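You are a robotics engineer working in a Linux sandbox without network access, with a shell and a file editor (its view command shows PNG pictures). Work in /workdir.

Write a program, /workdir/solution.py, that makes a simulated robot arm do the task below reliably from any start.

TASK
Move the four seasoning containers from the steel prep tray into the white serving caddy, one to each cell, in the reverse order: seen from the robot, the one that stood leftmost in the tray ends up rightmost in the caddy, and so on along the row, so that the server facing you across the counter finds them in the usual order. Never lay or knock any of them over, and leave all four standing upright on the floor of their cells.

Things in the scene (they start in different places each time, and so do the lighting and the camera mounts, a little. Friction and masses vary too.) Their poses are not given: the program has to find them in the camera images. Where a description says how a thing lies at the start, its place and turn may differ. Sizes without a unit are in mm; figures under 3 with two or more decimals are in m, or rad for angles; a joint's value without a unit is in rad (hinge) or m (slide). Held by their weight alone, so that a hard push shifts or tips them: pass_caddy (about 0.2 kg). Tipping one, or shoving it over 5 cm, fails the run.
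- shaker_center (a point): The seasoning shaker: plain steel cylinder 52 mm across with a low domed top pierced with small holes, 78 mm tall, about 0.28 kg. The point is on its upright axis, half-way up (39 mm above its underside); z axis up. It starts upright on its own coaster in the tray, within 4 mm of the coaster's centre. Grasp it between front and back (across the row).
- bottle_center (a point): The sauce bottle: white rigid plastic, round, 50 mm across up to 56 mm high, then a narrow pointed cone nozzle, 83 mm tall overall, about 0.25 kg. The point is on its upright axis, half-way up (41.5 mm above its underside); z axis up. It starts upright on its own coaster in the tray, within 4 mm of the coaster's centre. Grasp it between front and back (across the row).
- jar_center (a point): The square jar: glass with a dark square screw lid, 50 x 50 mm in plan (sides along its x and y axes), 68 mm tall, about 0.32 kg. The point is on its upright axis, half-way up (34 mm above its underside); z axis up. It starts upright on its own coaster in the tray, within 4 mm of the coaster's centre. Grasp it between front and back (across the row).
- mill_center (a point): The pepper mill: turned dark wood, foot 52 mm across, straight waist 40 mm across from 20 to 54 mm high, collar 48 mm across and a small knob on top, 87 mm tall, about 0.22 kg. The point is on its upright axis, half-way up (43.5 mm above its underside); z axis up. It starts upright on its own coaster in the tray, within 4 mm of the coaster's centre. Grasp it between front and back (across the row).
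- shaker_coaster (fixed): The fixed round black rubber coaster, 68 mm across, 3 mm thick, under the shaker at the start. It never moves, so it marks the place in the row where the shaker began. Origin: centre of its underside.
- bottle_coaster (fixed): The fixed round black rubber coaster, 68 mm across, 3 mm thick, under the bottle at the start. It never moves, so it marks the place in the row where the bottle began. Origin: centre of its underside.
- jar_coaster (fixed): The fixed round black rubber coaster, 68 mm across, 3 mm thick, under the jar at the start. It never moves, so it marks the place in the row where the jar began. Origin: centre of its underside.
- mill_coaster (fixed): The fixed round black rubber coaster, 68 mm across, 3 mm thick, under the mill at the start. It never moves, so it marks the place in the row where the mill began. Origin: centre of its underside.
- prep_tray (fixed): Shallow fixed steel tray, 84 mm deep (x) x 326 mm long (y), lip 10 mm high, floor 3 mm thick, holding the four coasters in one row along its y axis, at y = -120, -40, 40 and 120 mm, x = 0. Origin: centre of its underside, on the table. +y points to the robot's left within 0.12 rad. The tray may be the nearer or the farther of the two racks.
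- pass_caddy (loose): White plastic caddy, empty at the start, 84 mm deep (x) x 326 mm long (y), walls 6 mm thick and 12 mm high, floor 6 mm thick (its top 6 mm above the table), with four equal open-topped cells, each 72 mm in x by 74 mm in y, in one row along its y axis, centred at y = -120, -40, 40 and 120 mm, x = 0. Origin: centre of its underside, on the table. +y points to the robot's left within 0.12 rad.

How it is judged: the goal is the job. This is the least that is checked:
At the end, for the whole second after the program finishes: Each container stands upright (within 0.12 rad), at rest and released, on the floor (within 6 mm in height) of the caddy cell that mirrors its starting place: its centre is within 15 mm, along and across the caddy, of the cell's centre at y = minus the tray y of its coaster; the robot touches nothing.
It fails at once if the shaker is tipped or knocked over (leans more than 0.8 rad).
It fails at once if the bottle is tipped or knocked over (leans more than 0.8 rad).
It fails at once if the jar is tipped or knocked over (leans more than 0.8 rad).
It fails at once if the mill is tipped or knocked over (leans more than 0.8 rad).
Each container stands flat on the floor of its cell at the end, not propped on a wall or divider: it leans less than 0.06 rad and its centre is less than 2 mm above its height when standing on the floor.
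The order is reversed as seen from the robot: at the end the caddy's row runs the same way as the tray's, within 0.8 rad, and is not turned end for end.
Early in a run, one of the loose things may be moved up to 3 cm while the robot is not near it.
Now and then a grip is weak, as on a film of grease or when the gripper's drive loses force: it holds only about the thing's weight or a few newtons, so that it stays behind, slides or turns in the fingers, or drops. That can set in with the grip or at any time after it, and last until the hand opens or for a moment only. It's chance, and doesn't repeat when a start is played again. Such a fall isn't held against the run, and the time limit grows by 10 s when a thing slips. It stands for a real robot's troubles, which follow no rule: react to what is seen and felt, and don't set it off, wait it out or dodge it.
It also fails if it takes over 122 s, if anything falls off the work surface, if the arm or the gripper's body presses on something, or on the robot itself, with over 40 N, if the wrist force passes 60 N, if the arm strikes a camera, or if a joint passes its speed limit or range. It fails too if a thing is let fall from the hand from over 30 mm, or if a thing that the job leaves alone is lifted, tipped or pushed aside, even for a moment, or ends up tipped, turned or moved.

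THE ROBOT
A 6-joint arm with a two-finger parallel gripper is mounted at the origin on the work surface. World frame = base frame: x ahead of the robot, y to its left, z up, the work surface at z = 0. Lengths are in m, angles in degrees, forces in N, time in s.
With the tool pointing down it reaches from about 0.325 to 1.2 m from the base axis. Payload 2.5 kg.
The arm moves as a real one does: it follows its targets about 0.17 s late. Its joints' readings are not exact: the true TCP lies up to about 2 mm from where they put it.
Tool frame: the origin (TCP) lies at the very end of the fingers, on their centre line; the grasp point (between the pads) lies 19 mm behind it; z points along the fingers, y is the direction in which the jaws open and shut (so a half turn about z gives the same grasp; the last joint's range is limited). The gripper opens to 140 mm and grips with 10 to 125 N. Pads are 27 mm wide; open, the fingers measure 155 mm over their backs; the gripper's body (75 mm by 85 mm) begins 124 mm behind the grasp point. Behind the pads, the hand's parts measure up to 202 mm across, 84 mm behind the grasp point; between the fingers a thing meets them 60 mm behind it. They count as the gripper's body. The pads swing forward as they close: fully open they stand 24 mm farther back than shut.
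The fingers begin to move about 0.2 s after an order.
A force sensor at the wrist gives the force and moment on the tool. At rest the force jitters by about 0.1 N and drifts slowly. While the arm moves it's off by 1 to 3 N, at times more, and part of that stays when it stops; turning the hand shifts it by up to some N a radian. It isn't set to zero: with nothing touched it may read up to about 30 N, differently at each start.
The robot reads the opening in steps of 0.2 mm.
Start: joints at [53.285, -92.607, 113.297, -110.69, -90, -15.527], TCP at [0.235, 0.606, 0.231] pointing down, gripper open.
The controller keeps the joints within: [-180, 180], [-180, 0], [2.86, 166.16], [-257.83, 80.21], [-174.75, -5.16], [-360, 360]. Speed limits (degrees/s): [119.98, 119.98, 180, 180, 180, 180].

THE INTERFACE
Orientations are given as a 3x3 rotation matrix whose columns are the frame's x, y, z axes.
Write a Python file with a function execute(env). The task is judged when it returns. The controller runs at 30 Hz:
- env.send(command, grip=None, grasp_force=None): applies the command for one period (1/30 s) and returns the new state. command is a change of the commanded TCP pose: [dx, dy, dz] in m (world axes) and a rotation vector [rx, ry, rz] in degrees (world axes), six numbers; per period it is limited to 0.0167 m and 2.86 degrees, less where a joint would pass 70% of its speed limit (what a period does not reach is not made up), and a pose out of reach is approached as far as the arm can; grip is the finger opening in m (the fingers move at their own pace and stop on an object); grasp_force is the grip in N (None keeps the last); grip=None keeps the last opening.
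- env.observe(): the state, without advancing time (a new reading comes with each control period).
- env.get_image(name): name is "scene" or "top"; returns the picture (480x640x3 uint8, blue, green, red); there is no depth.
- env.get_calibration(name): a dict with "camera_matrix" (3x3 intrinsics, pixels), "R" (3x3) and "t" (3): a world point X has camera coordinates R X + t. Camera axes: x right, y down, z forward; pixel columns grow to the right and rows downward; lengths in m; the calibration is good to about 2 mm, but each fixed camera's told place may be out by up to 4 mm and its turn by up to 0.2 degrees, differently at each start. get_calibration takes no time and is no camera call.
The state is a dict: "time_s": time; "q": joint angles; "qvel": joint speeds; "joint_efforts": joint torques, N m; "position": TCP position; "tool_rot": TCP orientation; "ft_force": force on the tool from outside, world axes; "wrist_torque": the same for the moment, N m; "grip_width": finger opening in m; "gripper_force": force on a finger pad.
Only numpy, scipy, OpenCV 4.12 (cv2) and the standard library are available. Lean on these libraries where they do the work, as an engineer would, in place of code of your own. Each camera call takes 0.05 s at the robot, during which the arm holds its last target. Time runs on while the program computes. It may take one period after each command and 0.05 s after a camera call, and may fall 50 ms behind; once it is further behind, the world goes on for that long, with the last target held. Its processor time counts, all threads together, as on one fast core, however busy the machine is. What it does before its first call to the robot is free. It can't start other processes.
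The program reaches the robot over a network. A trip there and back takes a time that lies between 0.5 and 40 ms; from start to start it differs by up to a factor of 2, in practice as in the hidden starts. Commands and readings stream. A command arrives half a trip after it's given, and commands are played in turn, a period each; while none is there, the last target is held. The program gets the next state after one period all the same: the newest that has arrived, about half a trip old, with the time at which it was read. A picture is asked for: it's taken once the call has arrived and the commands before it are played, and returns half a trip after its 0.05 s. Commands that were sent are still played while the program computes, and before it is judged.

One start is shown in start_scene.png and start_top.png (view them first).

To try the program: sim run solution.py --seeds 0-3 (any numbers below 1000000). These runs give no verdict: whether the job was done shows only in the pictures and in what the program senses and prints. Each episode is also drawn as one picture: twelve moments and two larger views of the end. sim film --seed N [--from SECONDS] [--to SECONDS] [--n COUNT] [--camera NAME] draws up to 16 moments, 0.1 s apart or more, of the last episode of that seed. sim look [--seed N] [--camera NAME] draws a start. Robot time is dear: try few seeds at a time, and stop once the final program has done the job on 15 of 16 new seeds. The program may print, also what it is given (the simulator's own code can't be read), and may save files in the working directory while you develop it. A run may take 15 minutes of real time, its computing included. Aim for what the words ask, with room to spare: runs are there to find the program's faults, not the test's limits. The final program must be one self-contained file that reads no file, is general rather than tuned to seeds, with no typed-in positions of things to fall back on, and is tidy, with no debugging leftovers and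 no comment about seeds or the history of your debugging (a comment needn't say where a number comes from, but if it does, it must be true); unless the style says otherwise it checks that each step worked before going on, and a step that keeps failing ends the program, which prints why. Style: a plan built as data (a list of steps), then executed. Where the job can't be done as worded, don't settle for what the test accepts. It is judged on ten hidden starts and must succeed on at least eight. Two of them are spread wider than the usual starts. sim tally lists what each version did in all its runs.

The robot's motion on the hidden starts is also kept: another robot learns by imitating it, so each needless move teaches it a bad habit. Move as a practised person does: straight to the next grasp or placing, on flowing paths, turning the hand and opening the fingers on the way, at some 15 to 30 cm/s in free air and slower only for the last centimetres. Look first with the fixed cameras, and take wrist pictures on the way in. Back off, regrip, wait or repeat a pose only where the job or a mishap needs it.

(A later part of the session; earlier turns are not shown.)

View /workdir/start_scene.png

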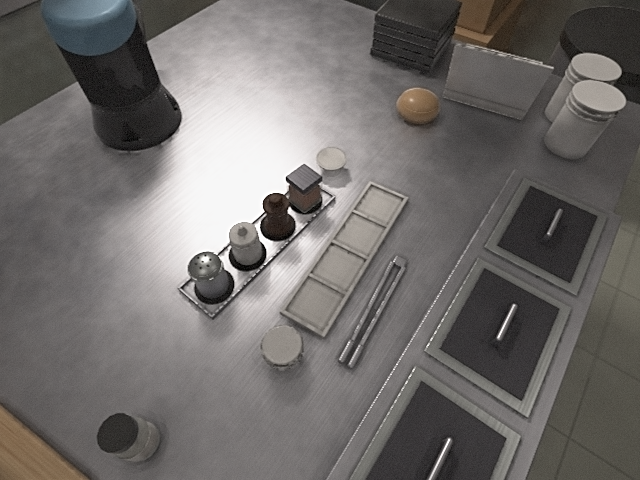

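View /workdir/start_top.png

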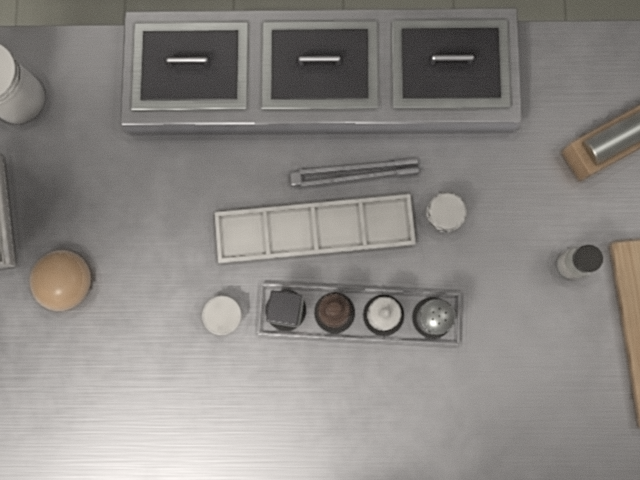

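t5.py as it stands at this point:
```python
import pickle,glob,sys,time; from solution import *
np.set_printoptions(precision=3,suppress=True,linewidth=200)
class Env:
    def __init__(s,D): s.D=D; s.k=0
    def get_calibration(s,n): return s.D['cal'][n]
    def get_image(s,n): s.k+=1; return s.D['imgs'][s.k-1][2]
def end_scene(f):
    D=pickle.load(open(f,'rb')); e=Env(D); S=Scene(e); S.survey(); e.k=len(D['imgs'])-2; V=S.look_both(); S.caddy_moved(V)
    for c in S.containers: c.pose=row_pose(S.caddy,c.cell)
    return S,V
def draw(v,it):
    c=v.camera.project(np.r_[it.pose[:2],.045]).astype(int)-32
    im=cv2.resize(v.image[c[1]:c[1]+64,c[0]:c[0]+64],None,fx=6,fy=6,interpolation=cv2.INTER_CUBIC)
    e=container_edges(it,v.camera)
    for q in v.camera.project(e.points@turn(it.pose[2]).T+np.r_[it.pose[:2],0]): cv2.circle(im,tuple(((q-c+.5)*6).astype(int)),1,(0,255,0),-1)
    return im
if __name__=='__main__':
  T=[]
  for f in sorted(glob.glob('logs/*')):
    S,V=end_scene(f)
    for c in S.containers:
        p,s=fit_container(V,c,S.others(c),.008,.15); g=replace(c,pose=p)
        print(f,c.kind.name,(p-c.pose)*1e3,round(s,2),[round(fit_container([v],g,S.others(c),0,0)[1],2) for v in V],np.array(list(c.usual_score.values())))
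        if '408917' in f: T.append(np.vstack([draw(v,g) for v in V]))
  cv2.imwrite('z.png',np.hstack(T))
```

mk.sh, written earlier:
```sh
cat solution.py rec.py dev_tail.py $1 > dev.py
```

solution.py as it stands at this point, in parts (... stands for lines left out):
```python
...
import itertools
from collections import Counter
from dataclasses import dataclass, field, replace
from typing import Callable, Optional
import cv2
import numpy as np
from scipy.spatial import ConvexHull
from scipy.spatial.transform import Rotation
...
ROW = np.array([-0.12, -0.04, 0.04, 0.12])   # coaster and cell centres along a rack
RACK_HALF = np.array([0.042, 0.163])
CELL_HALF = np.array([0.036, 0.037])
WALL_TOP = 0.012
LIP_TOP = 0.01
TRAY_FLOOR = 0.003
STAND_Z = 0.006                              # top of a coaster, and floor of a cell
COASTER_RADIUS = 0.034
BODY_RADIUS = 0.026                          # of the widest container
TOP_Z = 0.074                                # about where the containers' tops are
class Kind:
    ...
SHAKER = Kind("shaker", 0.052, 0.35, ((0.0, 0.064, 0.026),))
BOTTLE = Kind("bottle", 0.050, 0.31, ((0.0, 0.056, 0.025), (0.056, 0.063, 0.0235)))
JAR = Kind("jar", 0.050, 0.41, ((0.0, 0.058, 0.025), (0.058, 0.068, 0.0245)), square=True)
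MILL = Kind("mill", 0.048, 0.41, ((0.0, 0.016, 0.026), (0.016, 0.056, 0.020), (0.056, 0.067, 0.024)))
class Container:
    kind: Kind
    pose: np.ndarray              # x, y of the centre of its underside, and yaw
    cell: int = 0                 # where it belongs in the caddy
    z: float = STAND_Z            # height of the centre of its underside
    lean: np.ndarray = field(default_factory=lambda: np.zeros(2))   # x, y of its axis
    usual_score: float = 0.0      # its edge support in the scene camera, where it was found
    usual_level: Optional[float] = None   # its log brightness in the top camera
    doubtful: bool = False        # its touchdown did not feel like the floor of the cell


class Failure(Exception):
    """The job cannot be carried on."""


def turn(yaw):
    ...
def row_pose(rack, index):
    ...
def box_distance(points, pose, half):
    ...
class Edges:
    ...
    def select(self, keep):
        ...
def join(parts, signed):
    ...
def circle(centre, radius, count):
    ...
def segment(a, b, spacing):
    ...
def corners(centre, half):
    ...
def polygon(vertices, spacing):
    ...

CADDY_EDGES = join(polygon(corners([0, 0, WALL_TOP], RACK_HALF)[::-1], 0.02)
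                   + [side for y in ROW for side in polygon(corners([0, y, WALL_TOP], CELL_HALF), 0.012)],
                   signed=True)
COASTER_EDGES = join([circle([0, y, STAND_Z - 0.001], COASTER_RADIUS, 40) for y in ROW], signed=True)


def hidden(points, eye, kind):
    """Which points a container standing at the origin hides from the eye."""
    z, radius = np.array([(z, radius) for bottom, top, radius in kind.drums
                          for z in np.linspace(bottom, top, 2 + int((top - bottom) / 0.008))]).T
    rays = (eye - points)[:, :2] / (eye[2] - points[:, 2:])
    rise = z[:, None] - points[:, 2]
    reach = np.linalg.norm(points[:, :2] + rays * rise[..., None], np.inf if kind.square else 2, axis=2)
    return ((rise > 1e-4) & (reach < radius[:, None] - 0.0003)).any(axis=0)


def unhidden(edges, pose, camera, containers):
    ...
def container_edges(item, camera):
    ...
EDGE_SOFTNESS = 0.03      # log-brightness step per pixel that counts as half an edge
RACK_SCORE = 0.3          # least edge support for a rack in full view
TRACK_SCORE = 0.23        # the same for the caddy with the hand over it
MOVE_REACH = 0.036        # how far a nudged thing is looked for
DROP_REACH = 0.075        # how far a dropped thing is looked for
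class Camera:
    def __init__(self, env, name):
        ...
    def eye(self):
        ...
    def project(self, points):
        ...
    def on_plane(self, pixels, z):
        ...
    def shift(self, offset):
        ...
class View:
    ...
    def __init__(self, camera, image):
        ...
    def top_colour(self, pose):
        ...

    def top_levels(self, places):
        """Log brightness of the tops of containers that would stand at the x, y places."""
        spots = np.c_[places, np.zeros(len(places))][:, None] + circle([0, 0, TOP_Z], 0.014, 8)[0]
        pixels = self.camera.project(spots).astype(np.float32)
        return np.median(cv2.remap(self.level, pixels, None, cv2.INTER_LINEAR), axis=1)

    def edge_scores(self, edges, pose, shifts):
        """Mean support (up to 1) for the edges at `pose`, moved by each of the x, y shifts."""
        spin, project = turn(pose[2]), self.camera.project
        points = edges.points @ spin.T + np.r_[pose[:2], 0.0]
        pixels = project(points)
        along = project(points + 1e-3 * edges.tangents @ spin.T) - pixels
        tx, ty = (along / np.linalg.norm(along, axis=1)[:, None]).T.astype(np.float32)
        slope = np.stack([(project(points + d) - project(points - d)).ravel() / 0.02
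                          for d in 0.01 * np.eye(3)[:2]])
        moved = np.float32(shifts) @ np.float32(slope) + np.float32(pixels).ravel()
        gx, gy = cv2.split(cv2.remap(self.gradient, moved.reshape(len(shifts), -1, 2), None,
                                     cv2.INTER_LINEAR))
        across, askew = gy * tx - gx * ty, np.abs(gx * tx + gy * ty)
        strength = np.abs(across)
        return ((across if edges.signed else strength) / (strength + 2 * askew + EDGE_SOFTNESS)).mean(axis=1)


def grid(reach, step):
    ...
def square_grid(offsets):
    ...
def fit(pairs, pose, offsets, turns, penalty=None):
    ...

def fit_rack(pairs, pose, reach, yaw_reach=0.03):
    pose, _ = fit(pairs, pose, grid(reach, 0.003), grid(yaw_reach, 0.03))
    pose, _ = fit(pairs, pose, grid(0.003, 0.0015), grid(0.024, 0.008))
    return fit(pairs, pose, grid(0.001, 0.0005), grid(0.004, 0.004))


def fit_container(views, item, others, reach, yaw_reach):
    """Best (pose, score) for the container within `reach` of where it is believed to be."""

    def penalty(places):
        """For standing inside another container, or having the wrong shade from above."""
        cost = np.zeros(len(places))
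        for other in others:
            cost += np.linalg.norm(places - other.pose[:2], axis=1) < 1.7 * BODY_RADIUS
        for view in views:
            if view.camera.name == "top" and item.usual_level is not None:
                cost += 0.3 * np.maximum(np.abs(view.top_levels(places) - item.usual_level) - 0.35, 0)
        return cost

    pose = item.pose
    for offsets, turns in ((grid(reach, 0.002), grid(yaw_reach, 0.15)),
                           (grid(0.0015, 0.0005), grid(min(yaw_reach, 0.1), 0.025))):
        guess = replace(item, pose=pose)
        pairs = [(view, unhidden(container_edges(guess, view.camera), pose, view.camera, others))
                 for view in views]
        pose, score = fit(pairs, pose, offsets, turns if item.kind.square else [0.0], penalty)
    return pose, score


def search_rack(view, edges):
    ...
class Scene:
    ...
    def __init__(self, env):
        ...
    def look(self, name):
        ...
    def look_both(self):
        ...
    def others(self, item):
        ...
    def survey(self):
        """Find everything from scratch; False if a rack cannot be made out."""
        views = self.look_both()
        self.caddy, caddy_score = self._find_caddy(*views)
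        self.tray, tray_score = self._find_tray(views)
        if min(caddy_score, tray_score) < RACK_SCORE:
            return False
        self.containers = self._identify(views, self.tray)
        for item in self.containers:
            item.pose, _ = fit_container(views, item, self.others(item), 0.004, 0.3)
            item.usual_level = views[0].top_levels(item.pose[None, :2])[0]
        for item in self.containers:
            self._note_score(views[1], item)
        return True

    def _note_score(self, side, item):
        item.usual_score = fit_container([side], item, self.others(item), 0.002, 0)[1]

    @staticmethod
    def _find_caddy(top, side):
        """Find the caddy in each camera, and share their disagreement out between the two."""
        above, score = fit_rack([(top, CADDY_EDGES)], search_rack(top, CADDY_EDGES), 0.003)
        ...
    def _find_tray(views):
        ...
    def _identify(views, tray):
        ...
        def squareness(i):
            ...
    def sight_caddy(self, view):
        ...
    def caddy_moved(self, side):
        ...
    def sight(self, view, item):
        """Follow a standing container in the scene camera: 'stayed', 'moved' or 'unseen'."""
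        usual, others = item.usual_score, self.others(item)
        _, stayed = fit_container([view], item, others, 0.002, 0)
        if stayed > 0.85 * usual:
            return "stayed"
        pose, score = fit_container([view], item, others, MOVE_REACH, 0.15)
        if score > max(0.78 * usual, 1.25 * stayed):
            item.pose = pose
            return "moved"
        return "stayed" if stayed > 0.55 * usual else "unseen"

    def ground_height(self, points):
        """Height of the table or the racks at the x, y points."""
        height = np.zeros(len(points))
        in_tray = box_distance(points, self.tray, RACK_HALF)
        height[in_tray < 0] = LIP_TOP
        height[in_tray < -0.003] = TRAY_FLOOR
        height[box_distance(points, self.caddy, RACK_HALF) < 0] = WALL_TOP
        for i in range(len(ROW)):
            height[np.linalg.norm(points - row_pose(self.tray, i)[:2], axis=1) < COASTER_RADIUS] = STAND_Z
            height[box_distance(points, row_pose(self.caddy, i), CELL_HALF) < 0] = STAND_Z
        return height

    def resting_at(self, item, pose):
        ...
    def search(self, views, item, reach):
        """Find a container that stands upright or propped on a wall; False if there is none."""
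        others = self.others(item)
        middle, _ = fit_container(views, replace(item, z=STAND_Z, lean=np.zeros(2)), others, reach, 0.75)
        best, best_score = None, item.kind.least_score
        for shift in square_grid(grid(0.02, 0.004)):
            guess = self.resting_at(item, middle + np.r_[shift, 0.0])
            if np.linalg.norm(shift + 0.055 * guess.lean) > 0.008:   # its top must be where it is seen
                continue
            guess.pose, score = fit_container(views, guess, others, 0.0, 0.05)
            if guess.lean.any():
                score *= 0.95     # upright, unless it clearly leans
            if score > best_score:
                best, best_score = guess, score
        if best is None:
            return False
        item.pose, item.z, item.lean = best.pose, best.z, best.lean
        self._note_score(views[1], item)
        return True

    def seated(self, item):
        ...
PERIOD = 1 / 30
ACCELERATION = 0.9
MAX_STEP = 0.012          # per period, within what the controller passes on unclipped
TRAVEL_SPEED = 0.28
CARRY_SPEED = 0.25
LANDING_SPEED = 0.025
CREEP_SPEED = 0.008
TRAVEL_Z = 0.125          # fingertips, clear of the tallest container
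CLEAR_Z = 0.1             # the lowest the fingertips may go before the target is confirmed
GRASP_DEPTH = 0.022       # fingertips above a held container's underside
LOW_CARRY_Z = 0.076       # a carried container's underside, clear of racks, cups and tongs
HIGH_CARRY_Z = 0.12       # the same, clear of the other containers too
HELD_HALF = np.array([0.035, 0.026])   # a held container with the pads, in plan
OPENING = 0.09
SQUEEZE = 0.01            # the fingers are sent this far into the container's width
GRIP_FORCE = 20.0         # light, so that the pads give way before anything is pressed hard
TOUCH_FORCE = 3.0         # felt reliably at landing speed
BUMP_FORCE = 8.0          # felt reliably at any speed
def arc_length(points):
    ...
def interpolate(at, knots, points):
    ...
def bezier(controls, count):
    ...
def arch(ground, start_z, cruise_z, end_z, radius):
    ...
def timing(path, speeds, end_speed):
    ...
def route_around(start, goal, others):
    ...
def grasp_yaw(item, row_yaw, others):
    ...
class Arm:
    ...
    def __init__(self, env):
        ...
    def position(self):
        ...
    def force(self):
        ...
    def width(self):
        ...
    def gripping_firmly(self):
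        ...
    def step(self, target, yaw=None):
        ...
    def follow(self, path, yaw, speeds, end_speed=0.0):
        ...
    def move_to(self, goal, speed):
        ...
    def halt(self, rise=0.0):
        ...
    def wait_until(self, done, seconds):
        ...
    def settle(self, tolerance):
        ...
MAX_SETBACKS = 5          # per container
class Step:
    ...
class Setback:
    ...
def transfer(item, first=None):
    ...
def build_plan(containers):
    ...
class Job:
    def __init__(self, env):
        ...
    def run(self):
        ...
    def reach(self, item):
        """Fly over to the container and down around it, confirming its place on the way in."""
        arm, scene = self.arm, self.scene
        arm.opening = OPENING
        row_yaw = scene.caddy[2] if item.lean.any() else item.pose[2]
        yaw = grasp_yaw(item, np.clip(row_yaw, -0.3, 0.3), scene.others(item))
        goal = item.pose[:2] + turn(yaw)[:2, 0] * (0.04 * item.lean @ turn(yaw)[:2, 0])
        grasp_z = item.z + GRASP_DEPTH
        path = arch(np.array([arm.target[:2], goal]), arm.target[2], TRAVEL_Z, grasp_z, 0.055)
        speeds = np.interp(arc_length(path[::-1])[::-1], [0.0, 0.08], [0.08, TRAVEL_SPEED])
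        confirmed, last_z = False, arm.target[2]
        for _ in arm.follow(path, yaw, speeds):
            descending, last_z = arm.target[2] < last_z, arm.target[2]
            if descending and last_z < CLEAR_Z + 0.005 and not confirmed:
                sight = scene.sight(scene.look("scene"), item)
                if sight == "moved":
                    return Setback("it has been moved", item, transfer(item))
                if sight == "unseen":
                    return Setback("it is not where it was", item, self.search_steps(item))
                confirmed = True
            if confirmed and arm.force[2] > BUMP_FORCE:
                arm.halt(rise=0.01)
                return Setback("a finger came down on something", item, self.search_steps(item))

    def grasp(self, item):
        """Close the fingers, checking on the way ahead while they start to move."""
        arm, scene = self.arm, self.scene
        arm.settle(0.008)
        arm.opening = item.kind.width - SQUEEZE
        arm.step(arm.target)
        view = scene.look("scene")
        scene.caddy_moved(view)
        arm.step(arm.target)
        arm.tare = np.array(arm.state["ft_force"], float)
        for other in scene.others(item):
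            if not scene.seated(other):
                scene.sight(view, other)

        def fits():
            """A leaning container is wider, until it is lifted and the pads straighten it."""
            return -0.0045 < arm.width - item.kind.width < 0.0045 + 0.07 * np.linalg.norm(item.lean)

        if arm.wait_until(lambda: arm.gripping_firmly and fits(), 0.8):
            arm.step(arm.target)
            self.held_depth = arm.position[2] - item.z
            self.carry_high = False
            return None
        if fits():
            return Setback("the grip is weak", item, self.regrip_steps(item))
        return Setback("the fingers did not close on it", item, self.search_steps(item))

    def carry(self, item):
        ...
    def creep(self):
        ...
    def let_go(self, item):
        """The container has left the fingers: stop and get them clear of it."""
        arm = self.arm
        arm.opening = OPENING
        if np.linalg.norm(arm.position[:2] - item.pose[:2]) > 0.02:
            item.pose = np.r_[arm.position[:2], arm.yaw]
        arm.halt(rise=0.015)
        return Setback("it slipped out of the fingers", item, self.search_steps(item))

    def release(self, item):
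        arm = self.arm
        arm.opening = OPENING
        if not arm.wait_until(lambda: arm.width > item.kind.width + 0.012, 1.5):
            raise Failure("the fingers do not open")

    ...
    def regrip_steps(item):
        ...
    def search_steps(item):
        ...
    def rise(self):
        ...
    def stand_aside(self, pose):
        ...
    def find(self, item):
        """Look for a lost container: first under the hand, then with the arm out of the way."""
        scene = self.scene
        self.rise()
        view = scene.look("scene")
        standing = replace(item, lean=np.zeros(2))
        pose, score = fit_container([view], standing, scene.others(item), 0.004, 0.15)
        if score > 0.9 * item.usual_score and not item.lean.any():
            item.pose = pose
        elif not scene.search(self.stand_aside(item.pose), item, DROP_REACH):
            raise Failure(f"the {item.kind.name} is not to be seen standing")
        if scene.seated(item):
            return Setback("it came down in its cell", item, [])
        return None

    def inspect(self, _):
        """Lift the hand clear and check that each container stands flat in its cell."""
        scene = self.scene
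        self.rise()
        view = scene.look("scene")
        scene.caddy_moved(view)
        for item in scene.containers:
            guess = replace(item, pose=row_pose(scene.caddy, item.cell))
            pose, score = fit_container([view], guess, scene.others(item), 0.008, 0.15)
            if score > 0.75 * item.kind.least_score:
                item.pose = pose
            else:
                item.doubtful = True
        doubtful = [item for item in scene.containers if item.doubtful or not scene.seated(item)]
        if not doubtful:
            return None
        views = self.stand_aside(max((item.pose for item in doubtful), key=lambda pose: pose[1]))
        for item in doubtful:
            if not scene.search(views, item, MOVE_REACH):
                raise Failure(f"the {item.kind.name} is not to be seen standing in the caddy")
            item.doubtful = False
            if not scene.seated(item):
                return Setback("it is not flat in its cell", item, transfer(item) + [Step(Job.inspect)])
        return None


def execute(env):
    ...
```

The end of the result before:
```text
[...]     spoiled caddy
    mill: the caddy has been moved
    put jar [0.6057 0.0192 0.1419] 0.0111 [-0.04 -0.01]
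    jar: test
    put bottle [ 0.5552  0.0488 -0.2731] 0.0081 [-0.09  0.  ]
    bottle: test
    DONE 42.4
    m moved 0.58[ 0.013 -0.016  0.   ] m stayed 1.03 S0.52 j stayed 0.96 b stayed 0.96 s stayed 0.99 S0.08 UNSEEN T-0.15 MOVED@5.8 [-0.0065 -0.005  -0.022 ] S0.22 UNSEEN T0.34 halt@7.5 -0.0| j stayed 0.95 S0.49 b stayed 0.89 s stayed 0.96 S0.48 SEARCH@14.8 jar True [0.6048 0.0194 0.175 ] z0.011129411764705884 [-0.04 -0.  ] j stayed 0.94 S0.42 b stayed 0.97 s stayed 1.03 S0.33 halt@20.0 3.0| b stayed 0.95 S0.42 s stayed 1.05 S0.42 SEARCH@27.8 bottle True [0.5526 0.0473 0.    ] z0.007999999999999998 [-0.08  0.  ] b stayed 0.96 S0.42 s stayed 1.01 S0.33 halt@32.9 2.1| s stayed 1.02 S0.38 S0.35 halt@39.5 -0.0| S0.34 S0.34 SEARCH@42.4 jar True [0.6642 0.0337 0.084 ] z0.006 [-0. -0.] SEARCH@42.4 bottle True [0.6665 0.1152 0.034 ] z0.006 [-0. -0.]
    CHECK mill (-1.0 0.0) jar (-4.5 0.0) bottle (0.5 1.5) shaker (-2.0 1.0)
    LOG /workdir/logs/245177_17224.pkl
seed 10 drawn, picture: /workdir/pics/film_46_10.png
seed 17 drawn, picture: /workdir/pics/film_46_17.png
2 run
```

```bash
cd /workdir; python3 - <<'E'
s=open('solution.py').read()
def rep(a,b):
    global s
    assert s.count(a)==1,a
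    s=s.replace(a,b)
rep('''    def ground_height''','''    def behind_hand(self, item, tcp):
        """Whether the gripper's body and the wrist stand between the scene camera and the container."""
        ray = np.linspace(np.r_[item.pose[:2], TOP_Z / 2], self.cameras["scene"].eye, 60)
        ray = ray[ray[:, 2] > tcp[2] + 0.13]
        return (np.linalg.norm(ray[:, :2] - tcp[:2], axis=1) < 0.06 + BODY_RADIUS).any()

    def watch_waiting(self, view, held, tcp):
        """Follow the containers that are still to be moved, as far as they are in view."""
        for item in self.others(held):
            if not self.seated(item) and not self.behind_hand(item, tcp):
                self.sight(view, item)

    def ground_height''')
rep('''        for other in scene.others(item):
            if not scene.seated(other):
                scene.sight(view, other)
''','''        scene.watch_waiting(view, item, arm.position)
''')
rep("max(0.78 * usual, 1.25 * stayed)","max(0.8 * usual, 0.9 * item.kind.least_score, 1.25 * stayed)")
rep('''        confirmed, last_z = False, arm.target[2]
        for _ in arm.follow(path, yaw, speeds):
            descending, last_z = arm.target[2] < last_z, arm.target[2]
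            if descending and last_z < CLEAR_Z + 0.005 and not confirmed:
                sight = scene.sight(scene.look("scene"), item)
                if sight == "moved":
                    return Setback("it has been moved", item, transfer(item))
                if sight == "unseen":
                    return Setback("it is not where it was", item, self.search_steps(item))
                confirmed = True
            if confirmed and arm.force[2] > BUMP_FORCE:
                arm.halt(rise=0.01)
                return Setback("a finger came down on something", item, self.search_steps(item))
''','''        coming_down, last_z = False, arm.target[2]
        for _ in arm.follow(path, yaw, speeds):
            descending, last_z = arm.target[2] < last_z, arm.target[2]
            if descending and last_z < CLEAR_Z + 0.005 and not coming_down:
                coming_down = True
                if scene.behind_hand(item, arm.position):   # then the last look has to do
                    continue
                sight = scene.sight(scene.look("scene"), item)
                if sight == "moved":
                    return Setback("it has been moved", item, transfer(item))
                if sight == "unseen":
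                    return Setback("it is not where it was", item, self.search_steps(item))
            if coming_down and arm.force[2] > BUMP_FORCE:
                arm.halt(rise=0.01)
                return Setback("a finger came down on something", item, self.search_steps(item))
        return None
''')
rep('''        arm = self.arm
        arm.opening = OPENING
        if not arm.wait_until(lambda: arm.width > item.kind.width + 0.012, 1.5):
''','''        """Open the fingers, checking on the other containers while they start to move."""
        arm, scene = self.arm, self.scene
        arm.opening = OPENING
        arm.step(arm.target)
        scene.watch_waiting(scene.look("scene"), item, arm.position)
        if not arm.wait_until(lambda: arm.width > OPENING - 0.025, 1.5):
''')
rep('''        standing = replace(item, lean=np.zeros(2))
        pose, score = fit_container([view], standing, scene.others(item), 0.004, 0.15)
        if score > 0.9 * item.usual_score and not item.lean.any():
''','''        pose, score = fit_container([view], item, scene.others(item), 0.004, 0.15)
        if score > 0.9 * item.usual_score and not item.lean.any():
''')
rep('''        if np.linalg.norm(arm.position[:2] - item.pose[:2]) > 0.02:
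            item.pose = np.r_[arm.position[:2], arm.yaw]
''','''        if np.linalg.norm(arm.position[:2] - item.pose[:2]) > 0.02:   # it did not just stay behind
            item.pose, item.doubtful = np.r_[arm.position[:2], arm.yaw], True
''')
rep('''        view = scene.look("scene")
        pose, score = fit_container([view], item, scene.others(item), 0.004, 0.15)
        if score > 0.9 * item.usual_score and not item.lean.any():
''','''        pose, score = fit_container([scene.look("scene")], item, scene.others(item), 0.004, 0.15)
        if score > 0.85 * item.usual_score and not item.doubtful and not item.lean.any():
''')
rep('''        item.pose, item.z, item.lean = best.pose, best.z, best.lean
''','''        item.pose, item.z, item.lean, item.doubtful = best.pose, best.z, best.lean, False
''')
rep("            item.doubtful = False\n","")
rep("# its touchdown did not feel like the floor of the cell","# it may not stand flat, and needs a look with both cameras")
open('solution.py','w').write(s)
E
cat > t9.py <<'E'
from t5 import *
from collections import Counter
rng=np.random.default_rng(0); C=Counter()
for f in glob.glob('oldlogs/*'):
    D=pickle.load(open(f,'rb')); S=Scene(Env(D)); S.survey(); P=[c.pose.copy() for c in S.containers]
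    for j,(st,n,im) in enumerate(D['imgs'][2:26]):
        if n!='scene': continue
        v=View(S.cameras[n],im); k=j//6
        for i,c in enumerate(S.containers):
            for m,cc in enumerate(S.containers): cc.pose=P[m].copy() if m>k or (m==k and j%6<4) else row_pose(S.caddy,m)
            if i<k or (i==k and j%6>1): continue
            if S.behind_hand(c,st['position']): C['hidden']+=1; continue
            a=S.sight(v,c); c.pose=P[i]+np.r_[rng.uniform(-.02,.02,2),0]; b=S.sight(v,c); d=c.pose-P[i]; C[a,b]+=1
            if a!='stayed' or np.abs(d[:2]).max()>.004: print(f,round(st['time_s'],1),c.kind.name,a,b,d)
print(C)
# napkin holder and tray stack heights from their top corners in one picture
D=pickle.load(open('data/s00.pkl','rb')); 
class E2:
    def get_calibration(s,n): return D[n+'_cal']
cam=Camera(E2(),'scene')
for b,t in(((452,98),(461,46)),((532,124),(562,60)),((432,72),(441,32))):
    p=cam.on_plane([b],0)[0]; zs=np.arange(0,.3,.002); e=[np.linalg.norm(cam.project(p+[0,0,z])-t) for z in zs]; print(p,zs[np.argmin(e)],min(e))
E
python3 t9.py; sed -i 's/out.append(.%s %s %.2f.%(it.kind.name\[0\],r,/out.append("%s%s%.2f"%(it.kind.name[0],"" if r=="stayed" else r.upper(),/' dev_tail.py; sh mk.sh; sim run dev.py --seeds 18-23
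```

```text
oldlogs/519680_16140.pkl 10.3 shaker stayed stayed [0.007 0.006 0.   ]
oldlogs/519680_16140.pkl 10.3 jar stayed stayed [ 0.005 -0.005  0.   ]
oldlogs/519680_16140.pkl 15.5 shaker stayed stayed [ 0.008 -0.004  0.   ]
oldlogs/519680_16140.pkl 16.6 jar stayed stayed [ 0.001 -0.008  0.   ]
oldlogs/293093_16136.pkl 2.8 shaker stayed stayed [ 0.003 -0.007  0.   ]
oldlogs/293093_16136.pkl 3.9 mill stayed stayed [ 0.015 -0.018  0.   ]
oldlogs/293093_16136.pkl 17.1 mill stayed stayed [ 0.018 -0.002  0.   ]
oldlogs/293093_16136.pkl 21.1 mill stayed stayed [ 0.01 -0.    0.  ]
oldlogs/293093_16136.pkl 23.7 mill stayed stayed [0.001 0.011 0.   ]
oldlogs/338637_16134.pkl 3.0 mill stayed stayed [-0.003  0.009  0.   ]
oldlogs/338637_16134.pkl 16.1 bottle stayed stayed [ 0.014 -0.017  0.   ]
oldlogs/284004_16139.pkl 3.9 mill stayed moved [-0.004  0.007  0.   ]
oldlogs/284004_16139.pkl 7.9 mill stayed stayed [ 0.014 -0.014  0.   ]
oldlogs/284004_16139.pkl 10.0 mill stayed stayed [-0.003  0.013  0.   ]
oldlogs/284004_16139.pkl 14.6 mill stayed stayed [ 0.018 -0.015  0.   ]
oldlogs/284004_16139.pkl 14.6 shaker stayed stayed [ 0.015 -0.018  0.   ]
oldlogs/284004_16139.pkl 16.5 mill stayed stayed [-0.005 -0.003  0.   ]
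oldlogs/284004_16139.pkl 17.6 shaker stayed stayed [ 0.011 -0.008  0.   ]
Counter({('stayed', 'moved'): 65, ('stayed', 'stayed'): 20, 'hidden': 3})
[0.521 0.51  0.   ] 0.128 8.082082868262459
[0.711 0.54  0.   ] 0.156 6.004394885913281
[0.431 0.571 0.   ] 0.106 1.720602223308639
seed 18: ran (27.83 s, 0.87 s of it while the program computed)
  peaks (forces smoothed over 0.04 s; joint_speed as a share of its limit): {'wrist_N': 23.95, 'joint_speed': 0.26}
  printed:
    DONE 23.9
    j0.95 S0.64 m1.08 s0.84 b0.99 S0.43 halt@6.2 0.0| m1.05 s0.92 b0.83 m1.06 S0.43 s0.85 b0.99 S0.32 halt@11.1 -0.0| s0.92 b0.97 s0.88 S0.20 b0.98 S0.37 halt@16.4 -0.0| b1.00 b0.96 S0.15 UNSEEN T0.60 S0.34 halt@22.8 -0.0| S0.30
    CHECK jar (1.5 1.5) mill (1.0 -1.5) shaker (1.0 -0.5) bottle (1.0 0.0)
    LOG /workdir/logs/328888_17351.pkl
seed 19: ran (28.57 s, 0.86 s of it while the program computed)
  peaks (forces smoothed over 0.04 s; joint_speed as a share of its limit): {'wrist_N': 22.98, 'joint_speed': 0.27}
  printed:
    DONE 24.7
    j1.00 S0.53 s0.99 b0.95 m0.99 S0.51 halt@6.1 -0.0| s1.10 b0.95 m0.96 s1.09 S0.34 b0.94 m0.99 S0.40 halt@11.1 -0.0| b0.97 m0.98 b0.93 S0.11 UNSEEN T0.55 m1.03 S0.38 halt@16.8 -0.0| m0.95 m0.97 S0.22 S0.40 halt@23.6 -0.0| S0.37
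    CHECK jar (0.0 -1.5) shaker (-0.5 3.0) bottle (-0.5 0.0) mill (1.0 -1.5)
    LOG /workdir/logs/460957_17351.pkl
seed 20: ran (29.13 s, 0.82 s of it while the program computed)
  peaks (forces smoothed over 0.04 s; joint_speed as a share of its limit): {'wrist_N': 19.78, 'joint_speed': 0.3}
  printed:
    DONE 25.2
    m1.01 S0.56 b0.98 s0.99 j0.99 S0.49 halt@6.7 -0.0| b1.01 s1.00 j1.00 b0.97 S0.25 s1.00 j0.99 S0.42 halt@11.7 -0.0| s1.01 j0.98 s0.99 S0.10 UNSEEN T0.64 j1.01 S0.35 halt@17.4 -0.0| j0.99 S0.33 S0.36 halt@24.1 -0.0| S0.37
    CHECK mill (-1.0 -0.5) bottle (-2.0 0.0) shaker (0.5 -1.0) jar (0.5 -2.0)
    LOG /workdir/logs/527267_17346.pkl
seed 21: ran (28.19 s, 0.83 s of it while the program computed)
  peaks (forces smoothed over 0.04 s; joint_speed as a share of its limit): {'wrist_N': 20.73, 'joint_speed': 0.29}
  printed:
    DONE 24.2
    b0.93 S0.64 s0.99 j1.01 m1.00 S0.47 halt@6.7 0.0| s1.13 j1.01 m1.00 s1.04 S0.57 j0.99 m0.99 S0.39 halt@11.7 -0.0| j1.03 m0.98 j1.03 S0.31 m1.02 S0.40 halt@16.9 -0.0| m1.05 m1.07 S0.07 UNSEEN T0.62 S0.41 halt@23.1 -0.0| S0.42
    CHECK bottle (1.0 -1.5) shaker (-1.0 -1.0) jar (0.5 -1.0) mill (-0.5 0.5)
    LOG /workdir/logs/387532_17345.pkl
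seed 22: ran (27.95 s, 0.77 s of it while the program computed)
  peaks (forces smoothed over 0.04 s; joint_speed as a share of its limit): {'wrist_N': 20.61, 'joint_speed': 0.3}
  printed:
    DONE 24.1
    j0.98 S0.68 s1.00 b0.99 m1.03 S0.60 halt@7.2 -0.1| s1.01 b0.99 m1.00 s0.97 S0.63 b1.04 m1.01 S0.51 halt@13.3 0.0| b0.98 m0.99 b0.87 S0.54 m1.11 S0.44 halt@18.3 -0.0| m1.04 m1.00 S0.34 S0.46 halt@23.0 0.0| S0.48
    CHECK jar (-2.0 1.0) shaker (-3.5 -0.5) bottle (-1.0 0.0) mill (0.5 0.0)
    LOG /workdir/logs/176573_17386.pkl
seed 23: ran (26.6 s, 0.74 s of it while the program computed)
  peaks (forces smoothed over 0.04 s; joint_speed as a share of its limit): {'wrist_N': 23.69, 'joint_speed': 0.26}
  printed:
    DONE 22.5
    b0.99 S0.61 s1.03 j0.99 m0.99 S0.45 halt@6.5 -0.0| s1.08 S0.56 j0.98 m1.02 S0.38 halt@11.6 -0.0| m1.02 j0.99 S0.52 m1.01 S0.37 halt@16.0 2.8| m1.02 m0.99 S0.43 S0.37 halt@21.4 -0.0| S0.38
    CHECK bottle (0.5 -1.0) shaker (-2.5 2.0) jar (-3.0 0.0) mill (0.0 0.0)
    LOG /workdir/logs/453519_17384.pkl
seed 18 drawn, picture: /workdir/pics/film_52_18.png
seed 19 drawn, picture: /workdir/pics/film_52_19.png
seed 20 drawn, picture: /workdir/pics/film_52_20.png
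seed 21 drawn, picture: /workdir/pics/film_52_21.png
seed 22 drawn, picture: /workdir/pics/film_52_22.png
seed 23 drawn, picture: /workdir/pics/film_52_23.png
6 run
```

```bash
cd /workdir; cat > t10.py <<'E'
from t5 import *
T=[]
fs=[glob.glob('logs/%s*'%k)[0] for k in('408917','221841','494827','440533','328888','460957','527267','387532','176573','453519','231406','529149')]
for f in fs:
    D=pickle.load(open(f,'rb')); a=D['imgs'][0][2]; b=[i for i in D['imgs'] if i[1]=='top'][-1][2]
    T.append(cv2.resize(cv2.convertScaleAbs(cv2.absdiff(a,b),alpha=3),(480,360),interpolation=cv2.INTER_AREA))
cv2.imwrite('z.png',np.vstack([np.hstack(T[r*4:r*4+4]) for r in range(3)]))
def spots(item):
    top=item.kind.drums[-1][1]
    P=np.vstack([circle([0,0,top],r,n)[0] for r,n in((.003,6),(.007,12),(.011,18),(.015,24),(.019,30),(.023,36),(.027,42))])
    return P+np.r_[item.pose[:2],item.z]
def sample(v,P): return cv2.remap(v.image,v.camera.project(P).astype(np.float32),None,cv2.INTER_LINEAR).reshape(len(P),-1).astype(np.float32)
R=[]
for f in fs[4:10]+fs[:3]:
    D=pickle.load(open(f,'rb')); S=Scene(Env(D)); S.survey(); v0=View(S.cameras['scene'],D['imgs'][1][2])
    for c in S.containers:
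        P=spots(c); ref=sample(v0,P[None])[0]; sh=square_grid(grid(.036,.002)); o=[]
        tg=[l['time_s'] for l,m in zip(D['log'][1:],D['log']) if l['grip']<.06<m['grip']][c.cell]
        for st,n,im in D['imgs'][2:]:
            if n!='scene' or st['time_s']>tg-.2 or S.behind_hand(c,st['position']): continue
            X=sample(View(S.cameras[n],im),P+np.c_[sh,0*sh[:,0]][:,None]); r=cv2.matchTemplate(X,ref[None],cv2.TM_CCOEFF_NORMED)[:,0]
            d=np.linalg.norm(sh,axis=1); o.append((r[d<.003].max(),r[d>.007].max()))
        o=np.array(o); print(c.kind.name[0],'%.2f/%.2f/%.2f'%(o[:,0].min(),o[:,1].max(),(o[:,0]-o[:,1]).min()),end='  ')
    print()
E
python3 t10.py
```

View /workdir/z.png

```text
j 0.92/0.67/0.25  m 0.71/0.76/0.05  s 0.94/0.54/0.41  b 0.90/0.63/0.29  
j 0.99/0.57/0.42  s 0.96/0.71/0.24  b 0.98/0.75/0.24  m 0.96/0.71/0.26  
m 0.99/0.66/0.33  b 0.77/0.51/0.29  s 0.99/0.62/0.38  j 0.99/0.66/0.33  
b 0.79/0.49/0.30  s 0.84/0.62/0.26  j 0.81/0.60/0.32  m 0.71/0.61/0.11  
j 0.93/0.76/0.17  s 0.84/0.67/0.28  b 0.47/0.54/0.02  m 0.77/0.63/0.17  
b 1.00/0.68/0.31  s 0.84/0.73/0.11  j 0.86/0.50/0.36  m 0.96/0.63/0.35  
m 0.97/0.77/0.20  b 0.84/0.65/0.21  j 0.82/0.65/0.22  s 0.83/0.50/0.35  
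j 0.96/0.73/0.23  m 0.95/0.82/0.15  s 0.95/0.70/0.25  b 0.89/0.59/0.37  
j 0.92/0.57/0.35  m 0.84/0.79/0.13  b 0.96/0.59/0.37  s 0.97/0.63/0.34
```

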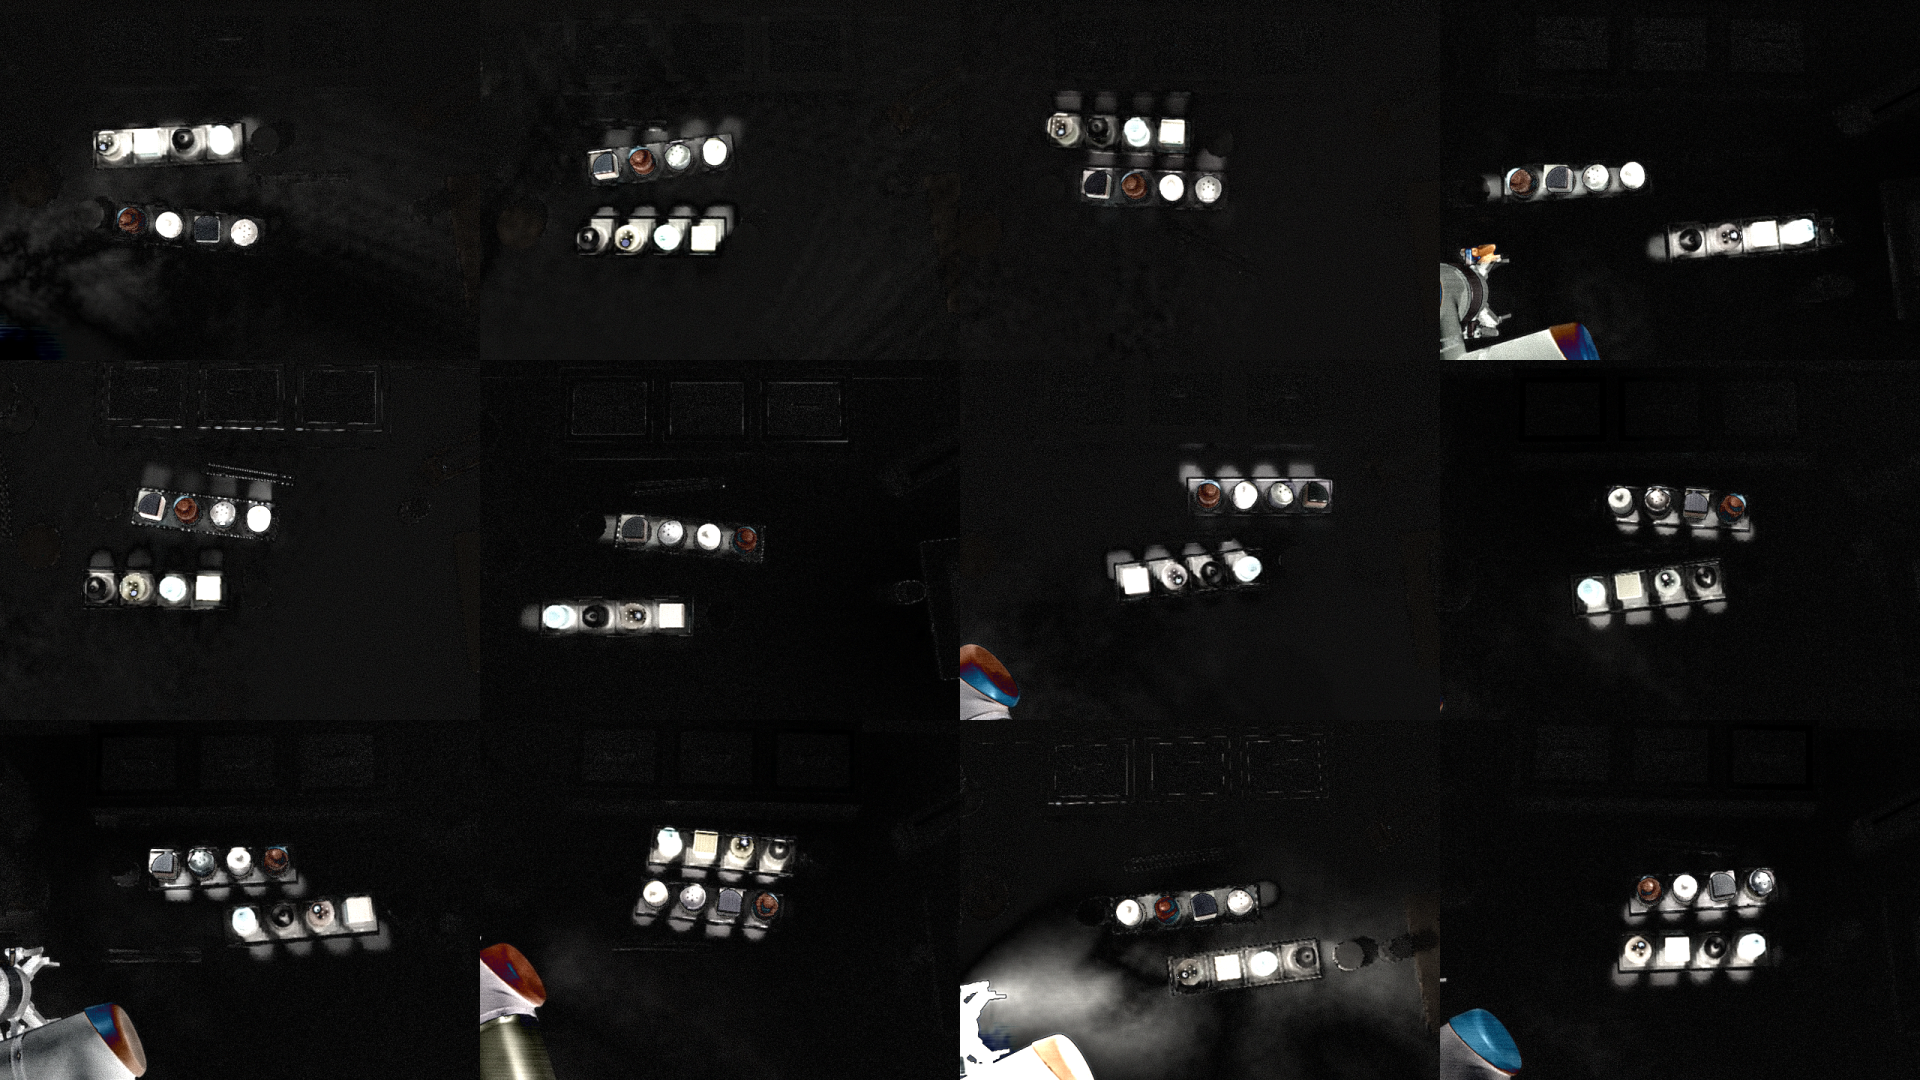

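```bash
cd /workdir; python3 - <<'E'
s=open('solution.py').read()
def rep(a,b):
    global s
    assert s.count(a)==1,a
    s=s.replace(a,b)
rep("    usual_level: Optional[float] = None   # its log brightness in the top camera\n","    usual_patch: Optional[np.ndarray] = None   # the colours of its top there\n    usual_level: Optional[float] = None        # its log brightness in the top camera\n")
rep('''    def edge_scores(''','''    def top_patches(self, item, places):
        """One row of colours across the container's top for each x, y place it might have."""
        height = item.kind.drums[-1][1]
        spots = TOP_SPOTS + np.r_[height * item.lean, item.z + height]
        centres = self.camera.project(np.c_[places, np.zeros(len(places))] + spots.mean(axis=0))
        pattern = self.camera.project(spots + np.r_[places.mean(axis=0), 0.0])
        pixels = np.float32(centres[:, None] + pattern - pattern.mean(axis=0))
        return cv2.remap(self.image, pixels, None, cv2.INTER_LINEAR).reshape(len(places), -1)

    def edge_scores(''')
rep('''

def hidden(''','''TOP_SPOTS = np.vstack([circle(np.zeros(3), 0.004 * ring - 0.001, 6 * ring)[0] for ring in range(1, 8)])


def hidden(''')
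rep('''def fit_container(views, item, others, reach, yaw_reach):
    """Best (pose, score) for the container within `reach` of where it is believed to be."""
''','''def fit_container(views, item, others, reach, yaw_reach, by_patch=False):
    """Best (pose, score) for the container within `reach` of where it is believed to be.

    `by_patch` also holds the first view to the container's looks where it was found.
    """
''')
rep('''        """For standing inside another container, or having the wrong shade from above."""''','''        """For standing inside another container, or not looking like itself."""''')
rep('''        return cost
''','''        if by_patch:
            patches = views[0].top_patches(item, places)
            cost += 0.3 * (1 - cv2.matchTemplate(patches, item.usual_patch, cv2.TM_CCOEFF_NORMED)[:, 0])
        return cost
''')
rep('''    def _note_score(self, side, item):
''','''    def _note_looks(self, side, item):
        item.usual_patch = side.top_patches(item, item.pose[None, :2])
''')
s=s.replace("_note_score","_note_looks")
a=s.index("        _, stayed = fit_container([view], item"); b=s.index("    def behind_hand")
s=s[:a]+'''        _, stayed = fit_container([view], item, others, 0.002, 0, by_patch=True)
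        if stayed > 0.9 * usual:
            return "stayed"
        pose, score = fit_container([view], item, others, MOVE_REACH, 0.15, by_patch=True)
        if score > max(0.6 * usual, stayed + 0.15 * usual):
            item.pose = pose
            return "moved"
        return "stayed" if stayed > 0.4 * usual else "unseen"

'''+s[b:]
open('solution.py','w').write(s)
E
cat > t11.py <<'E'
from t5 import *
from collections import Counter
rng=np.random.default_rng(0); C=Counter(); lo=[]; tm=0
fs=[glob.glob('logs/%s*'%k)[0] for k in('408917','221841','494827','328888','460957','527267','387532','176573','453519')]
for f in fs:
    D=pickle.load(open(f,'rb')); S=Scene(Env(D)); S.survey(); P=[c.pose.copy() for c in S.containers]
    TG=[l['time_s'] for l,m in zip(D['log'][1:],D['log']) if l['grip']<.06<m['grip']]
    for st,n,im in D['imgs'][2:]:
        if n!='scene': continue
        v=View(S.cameras[n],im)
        for i,c in enumerate(S.containers):
            for m,cc in enumerate(S.containers): cc.pose=P[m].copy() if st['time_s']<TG[m]+1 else row_pose(S.caddy,m)
            if st['time_s']>TG[i]-.2 or S.behind_hand(c,st['position']): continue
            lo.append(fit_container([v],c,S.others(c),.002,0,True)[1]/c.usual_score)
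            a=S.sight(v,c); c.pose=P[i]+np.r_[rng.uniform(-.02,.02,2),0]; t=time.time(); b=S.sight(v,c); tm=max(tm,time.time()-t); d=c.pose-P[i]; C[a,b]+=1
            if a!='stayed' or np.abs(d[:2]).max()>.005: print(f,round(st['time_s'],1),c.kind.name,a,b,d)
print(C,np.sort(lo)[:12],tm)
E
OMP_NUM_THREADS=1 python3 t11.py
```

```text
logs/221841_16625.pkl 2.5 jar stayed stayed [ 0.004 -0.006  0.   ]
logs/527267_17346.pkl 6.9 jar stayed stayed [-0.006 -0.003  0.   ]
logs/176573_17386.pkl 15.0 bottle stayed unseen [0.008 0.017 0.   ]
logs/453519_17384.pkl 8.3 shaker stayed stayed [ 0.005 -0.006  0.   ]
Counter({('stayed', 'moved'): 201, ('stayed', 'stayed'): 20, ('stayed', 'unseen'): 1}) [0.559 0.751 0.758 0.758 0.769 0.77  0.776 0.777 0.785 0.789 0.793 0.8  ] 0.023768186569213867
```

```bash
cd /workdir; cat > slid.py <<'E'

def FAULT(env,job):
    """hold each container as if it had slid down 15-32 mm without the program knowing"""
    grasp=Job.grasp; d=[.032,.015,.025,.03]
    def g(self,item):
        arm=self.arm; s=d.pop(0) if d else 0
        arm.move_to(arm.target+[0,0,s+1e-4],.1); arm.settle(.001)
        r=grasp(self,item); self.held_depth-=s; return r
    Job.grasp=g
E
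sh mk.sh slid.py; sim run dev.py --seeds 11,15
```

```text
seed 11: stopped at 5.80 s: the force at the wrist passed 60 N (5.8 s, 0.12 s of it while the program computed)
  peaks (forces smoothed over 0.04 s; joint_speed as a share of its limit): {'wrist_N': 66.05, 'joint_speed': 0.26}
  printed:
    LOG /workdir/logs/180964_17490.pkl
seed 15: stopped at 22.07 s: the force at the wrist passed 60 N (22.07 s, 0.12 s of it while the program computed)
  peaks (forces smoothed over 0.04 s; joint_speed as a share of its limit): {'wrist_N': 60.15, 'joint_speed': 0.25}
  printed:
    jar: the caddy has been moved
    LOG /workdir/logs/270292_17515.pkl
seed 11 drawn, picture: /workdir/pics/film_54_11.png
seed 15 drawn, picture: /workdir/pics/film_54_15.png
2 run
```

```bash
cd /workdir; python3 - <<'E'
import pickle,glob,numpy as np,cv2
np.set_printoptions(precision=1,suppress=True,linewidth=200)
for k in('180964','270292'):
  D=pickle.load(open(glob.glob('logs/%s*'%k)[0],'rb')); L=D['log']; p0=L[0]['position']; f0=L[0]['ft_force']
  for j,l in enumerate(L):
    if j>len(L)-9 or (l['ft_force'][2]-f0[2]>12 and l['gripper_force']>5): print(round(l['time_s'],2),(p0+l['cmd'][:3])*1e3,l['position']*1e3,l['ft_force']-f0,round(l['grip_width']*1e3,1),round(l['gripper_force'],1))
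  print([(round(i[0]['time_s'],1),i[1][0]) for i in D['imgs']])
from t5 import *
np.set_printoptions(precision=4)
S=Scene(Env(D)); S.survey(); S.containers=[]
for st,n,im in D['imgs'][2:]:
    p=S.caddy.copy(); r=S.sight_caddy(View(S.cameras[n],im))
    if r!='stayed': print(round(st['time_s'],1),n,r,S.caddy-p)
E
```

```text
5.49 [633.6   3.   67. ] [629.7  14.6  90.1] [ 1.1 -1.  -1.4] 46.0 21.1
5.59 [633.6   3.   61.1] [632.3   7.1  78.3] [-0.1 -1.5 -3.2] 46.0 21.0
5.62 [633.6   3.   56.1] [632.5   5.9  74.8] [-0.3 -0.7 -2.9] 46.0 21.0
5.66 [633.6   3.   51.9] [632.8   5.   71.5] [ 0.1 -0.3 -2.7] 46.0 21.0
5.69 [633.6   3.   48.3] [633.2   4.3  68. ] [-0.  -1.4 -2.4] 46.0 21.1
5.72 [633.6   3.   45.3] [633.4   3.9  64.3] [-0.3 -1.6 -1.8] 46.0 21.0
5.76 [633.6   3.   42.7] [633.5   3.6  60.4] [-1.9 -1.2  4.8] 46.0 22.1
5.79 [633.6   3.   40.5] [634.9   3.1  58. ] [-19.8   6.1 107.6] 46.0 57.6
[(0.1, 't'), (0.1, 's'), (2.6, 's'), (3.9, 's'), (5.6, 's')]
6.68 [ 658.5 -196.2   40.5] [ 659.5 -196.1   57.8] [-11.7   8.2  50.6] 46.3 23.9
6.72 [ 659.2 -196.1   52.5] [ 660.2 -196.8   55.3] [-13.    5.9  51.5] 46.3 25.2
6.75 [ 659.5 -196.1   57.8] [ 660.4 -197.2   52.8] [-13.7   4.6  49.8] 46.3 26.4
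6.78 [ 659.5 -196.1   57.8] [ 660.4 -197.3   51.6] [-11.    3.7  46. ] 46.3 26.6
12.25 [ 664.2 -116.4   33.6] [ 664.3 -116.4   42.2] [-12.6   5.   51.5] 48.5 24.3
12.28 [ 664.2 -116.4   42.2] [ 665.3 -117.    41.5] [-15.2   5.7  56.2] 48.5 25.1
12.32 [ 664.2 -116.4   42.2] [ 666.  -117.3   40.7] [-14.8   4.4  54.8] 48.5 25.6
15.29 [546.5  -3.7  53.1] [546.5  -3.7  53.1] [-8.9  0.3 13.2] 49.2 18.6
17.31 [672.2 -37.1  38.3] [671.9 -37.   52.6] [-15.3   1.1  37.3] 49.0 24.4
17.34 [671.9 -37.   50.3] [673.  -37.4  50.6] [-12.4   2.5  55.6] 49.0 26.0
17.38 [671.8 -37.   52.7] [674.2 -37.8  49.1] [-11.7   2.3  56.5] 49.0 27.0
17.41 [671.8 -37.   52.7] [674.4 -37.9  48.7] [-10.7   2.3  46.2] 49.0 26.4
21.81 [677.3  42.8  56.3] [673.8  42.6  75.7] [-0.2  0.4 -4.4] 50.2 22.1
21.84 [677.3  42.8  52.1] [674.8  42.7  72.2] [-0.3  0.7 -3.2] 50.2 22.1
21.88 [677.3  42.8  48.5] [675.6  42.7  68.5] [ 0.  -0.3 -3.1] 50.2 22.1
21.91 [677.3  42.8  45.4] [676.1  42.7  64.6] [ 0.   0.4 -2.9] 50.2 22.1
21.94 [677.3  42.8  42.8] [676.5  42.8  60.7] [-0.2 -0.1 -3.4] 50.2 22.1
21.98 [677.3  42.8  40.7] [677.   42.7  57.1] [-0.9  3.2 53.5] 50.2 26.5
22.01 [677.   42.8  52.7] [678.6  42.5  55.2] [-15.7   3.5  60.5] 50.2 28.3
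22.04 [677.   42.8  57.1] [679.3  42.3  53. ] [-17.3   3.1  60.3] 50.2 30.1
[(0.1, 't'), (0.1, 's'), (2.5, 's'), (3.8, 's'), (6.5, 's'), (6.8, 's'), (8.7, 's'), (9.8, 's'), (11.8, 's'), (12.4, 's'), (13.7, 's'), (15.0, 's'), (16.4, 's'), (17.0, 's'), (17.5, 's'), (18.7, 's'), (20.0, 's'), (21.7, 's')]
12.4 scene moved [ 0.003  -0.0015  0.004 ]
```

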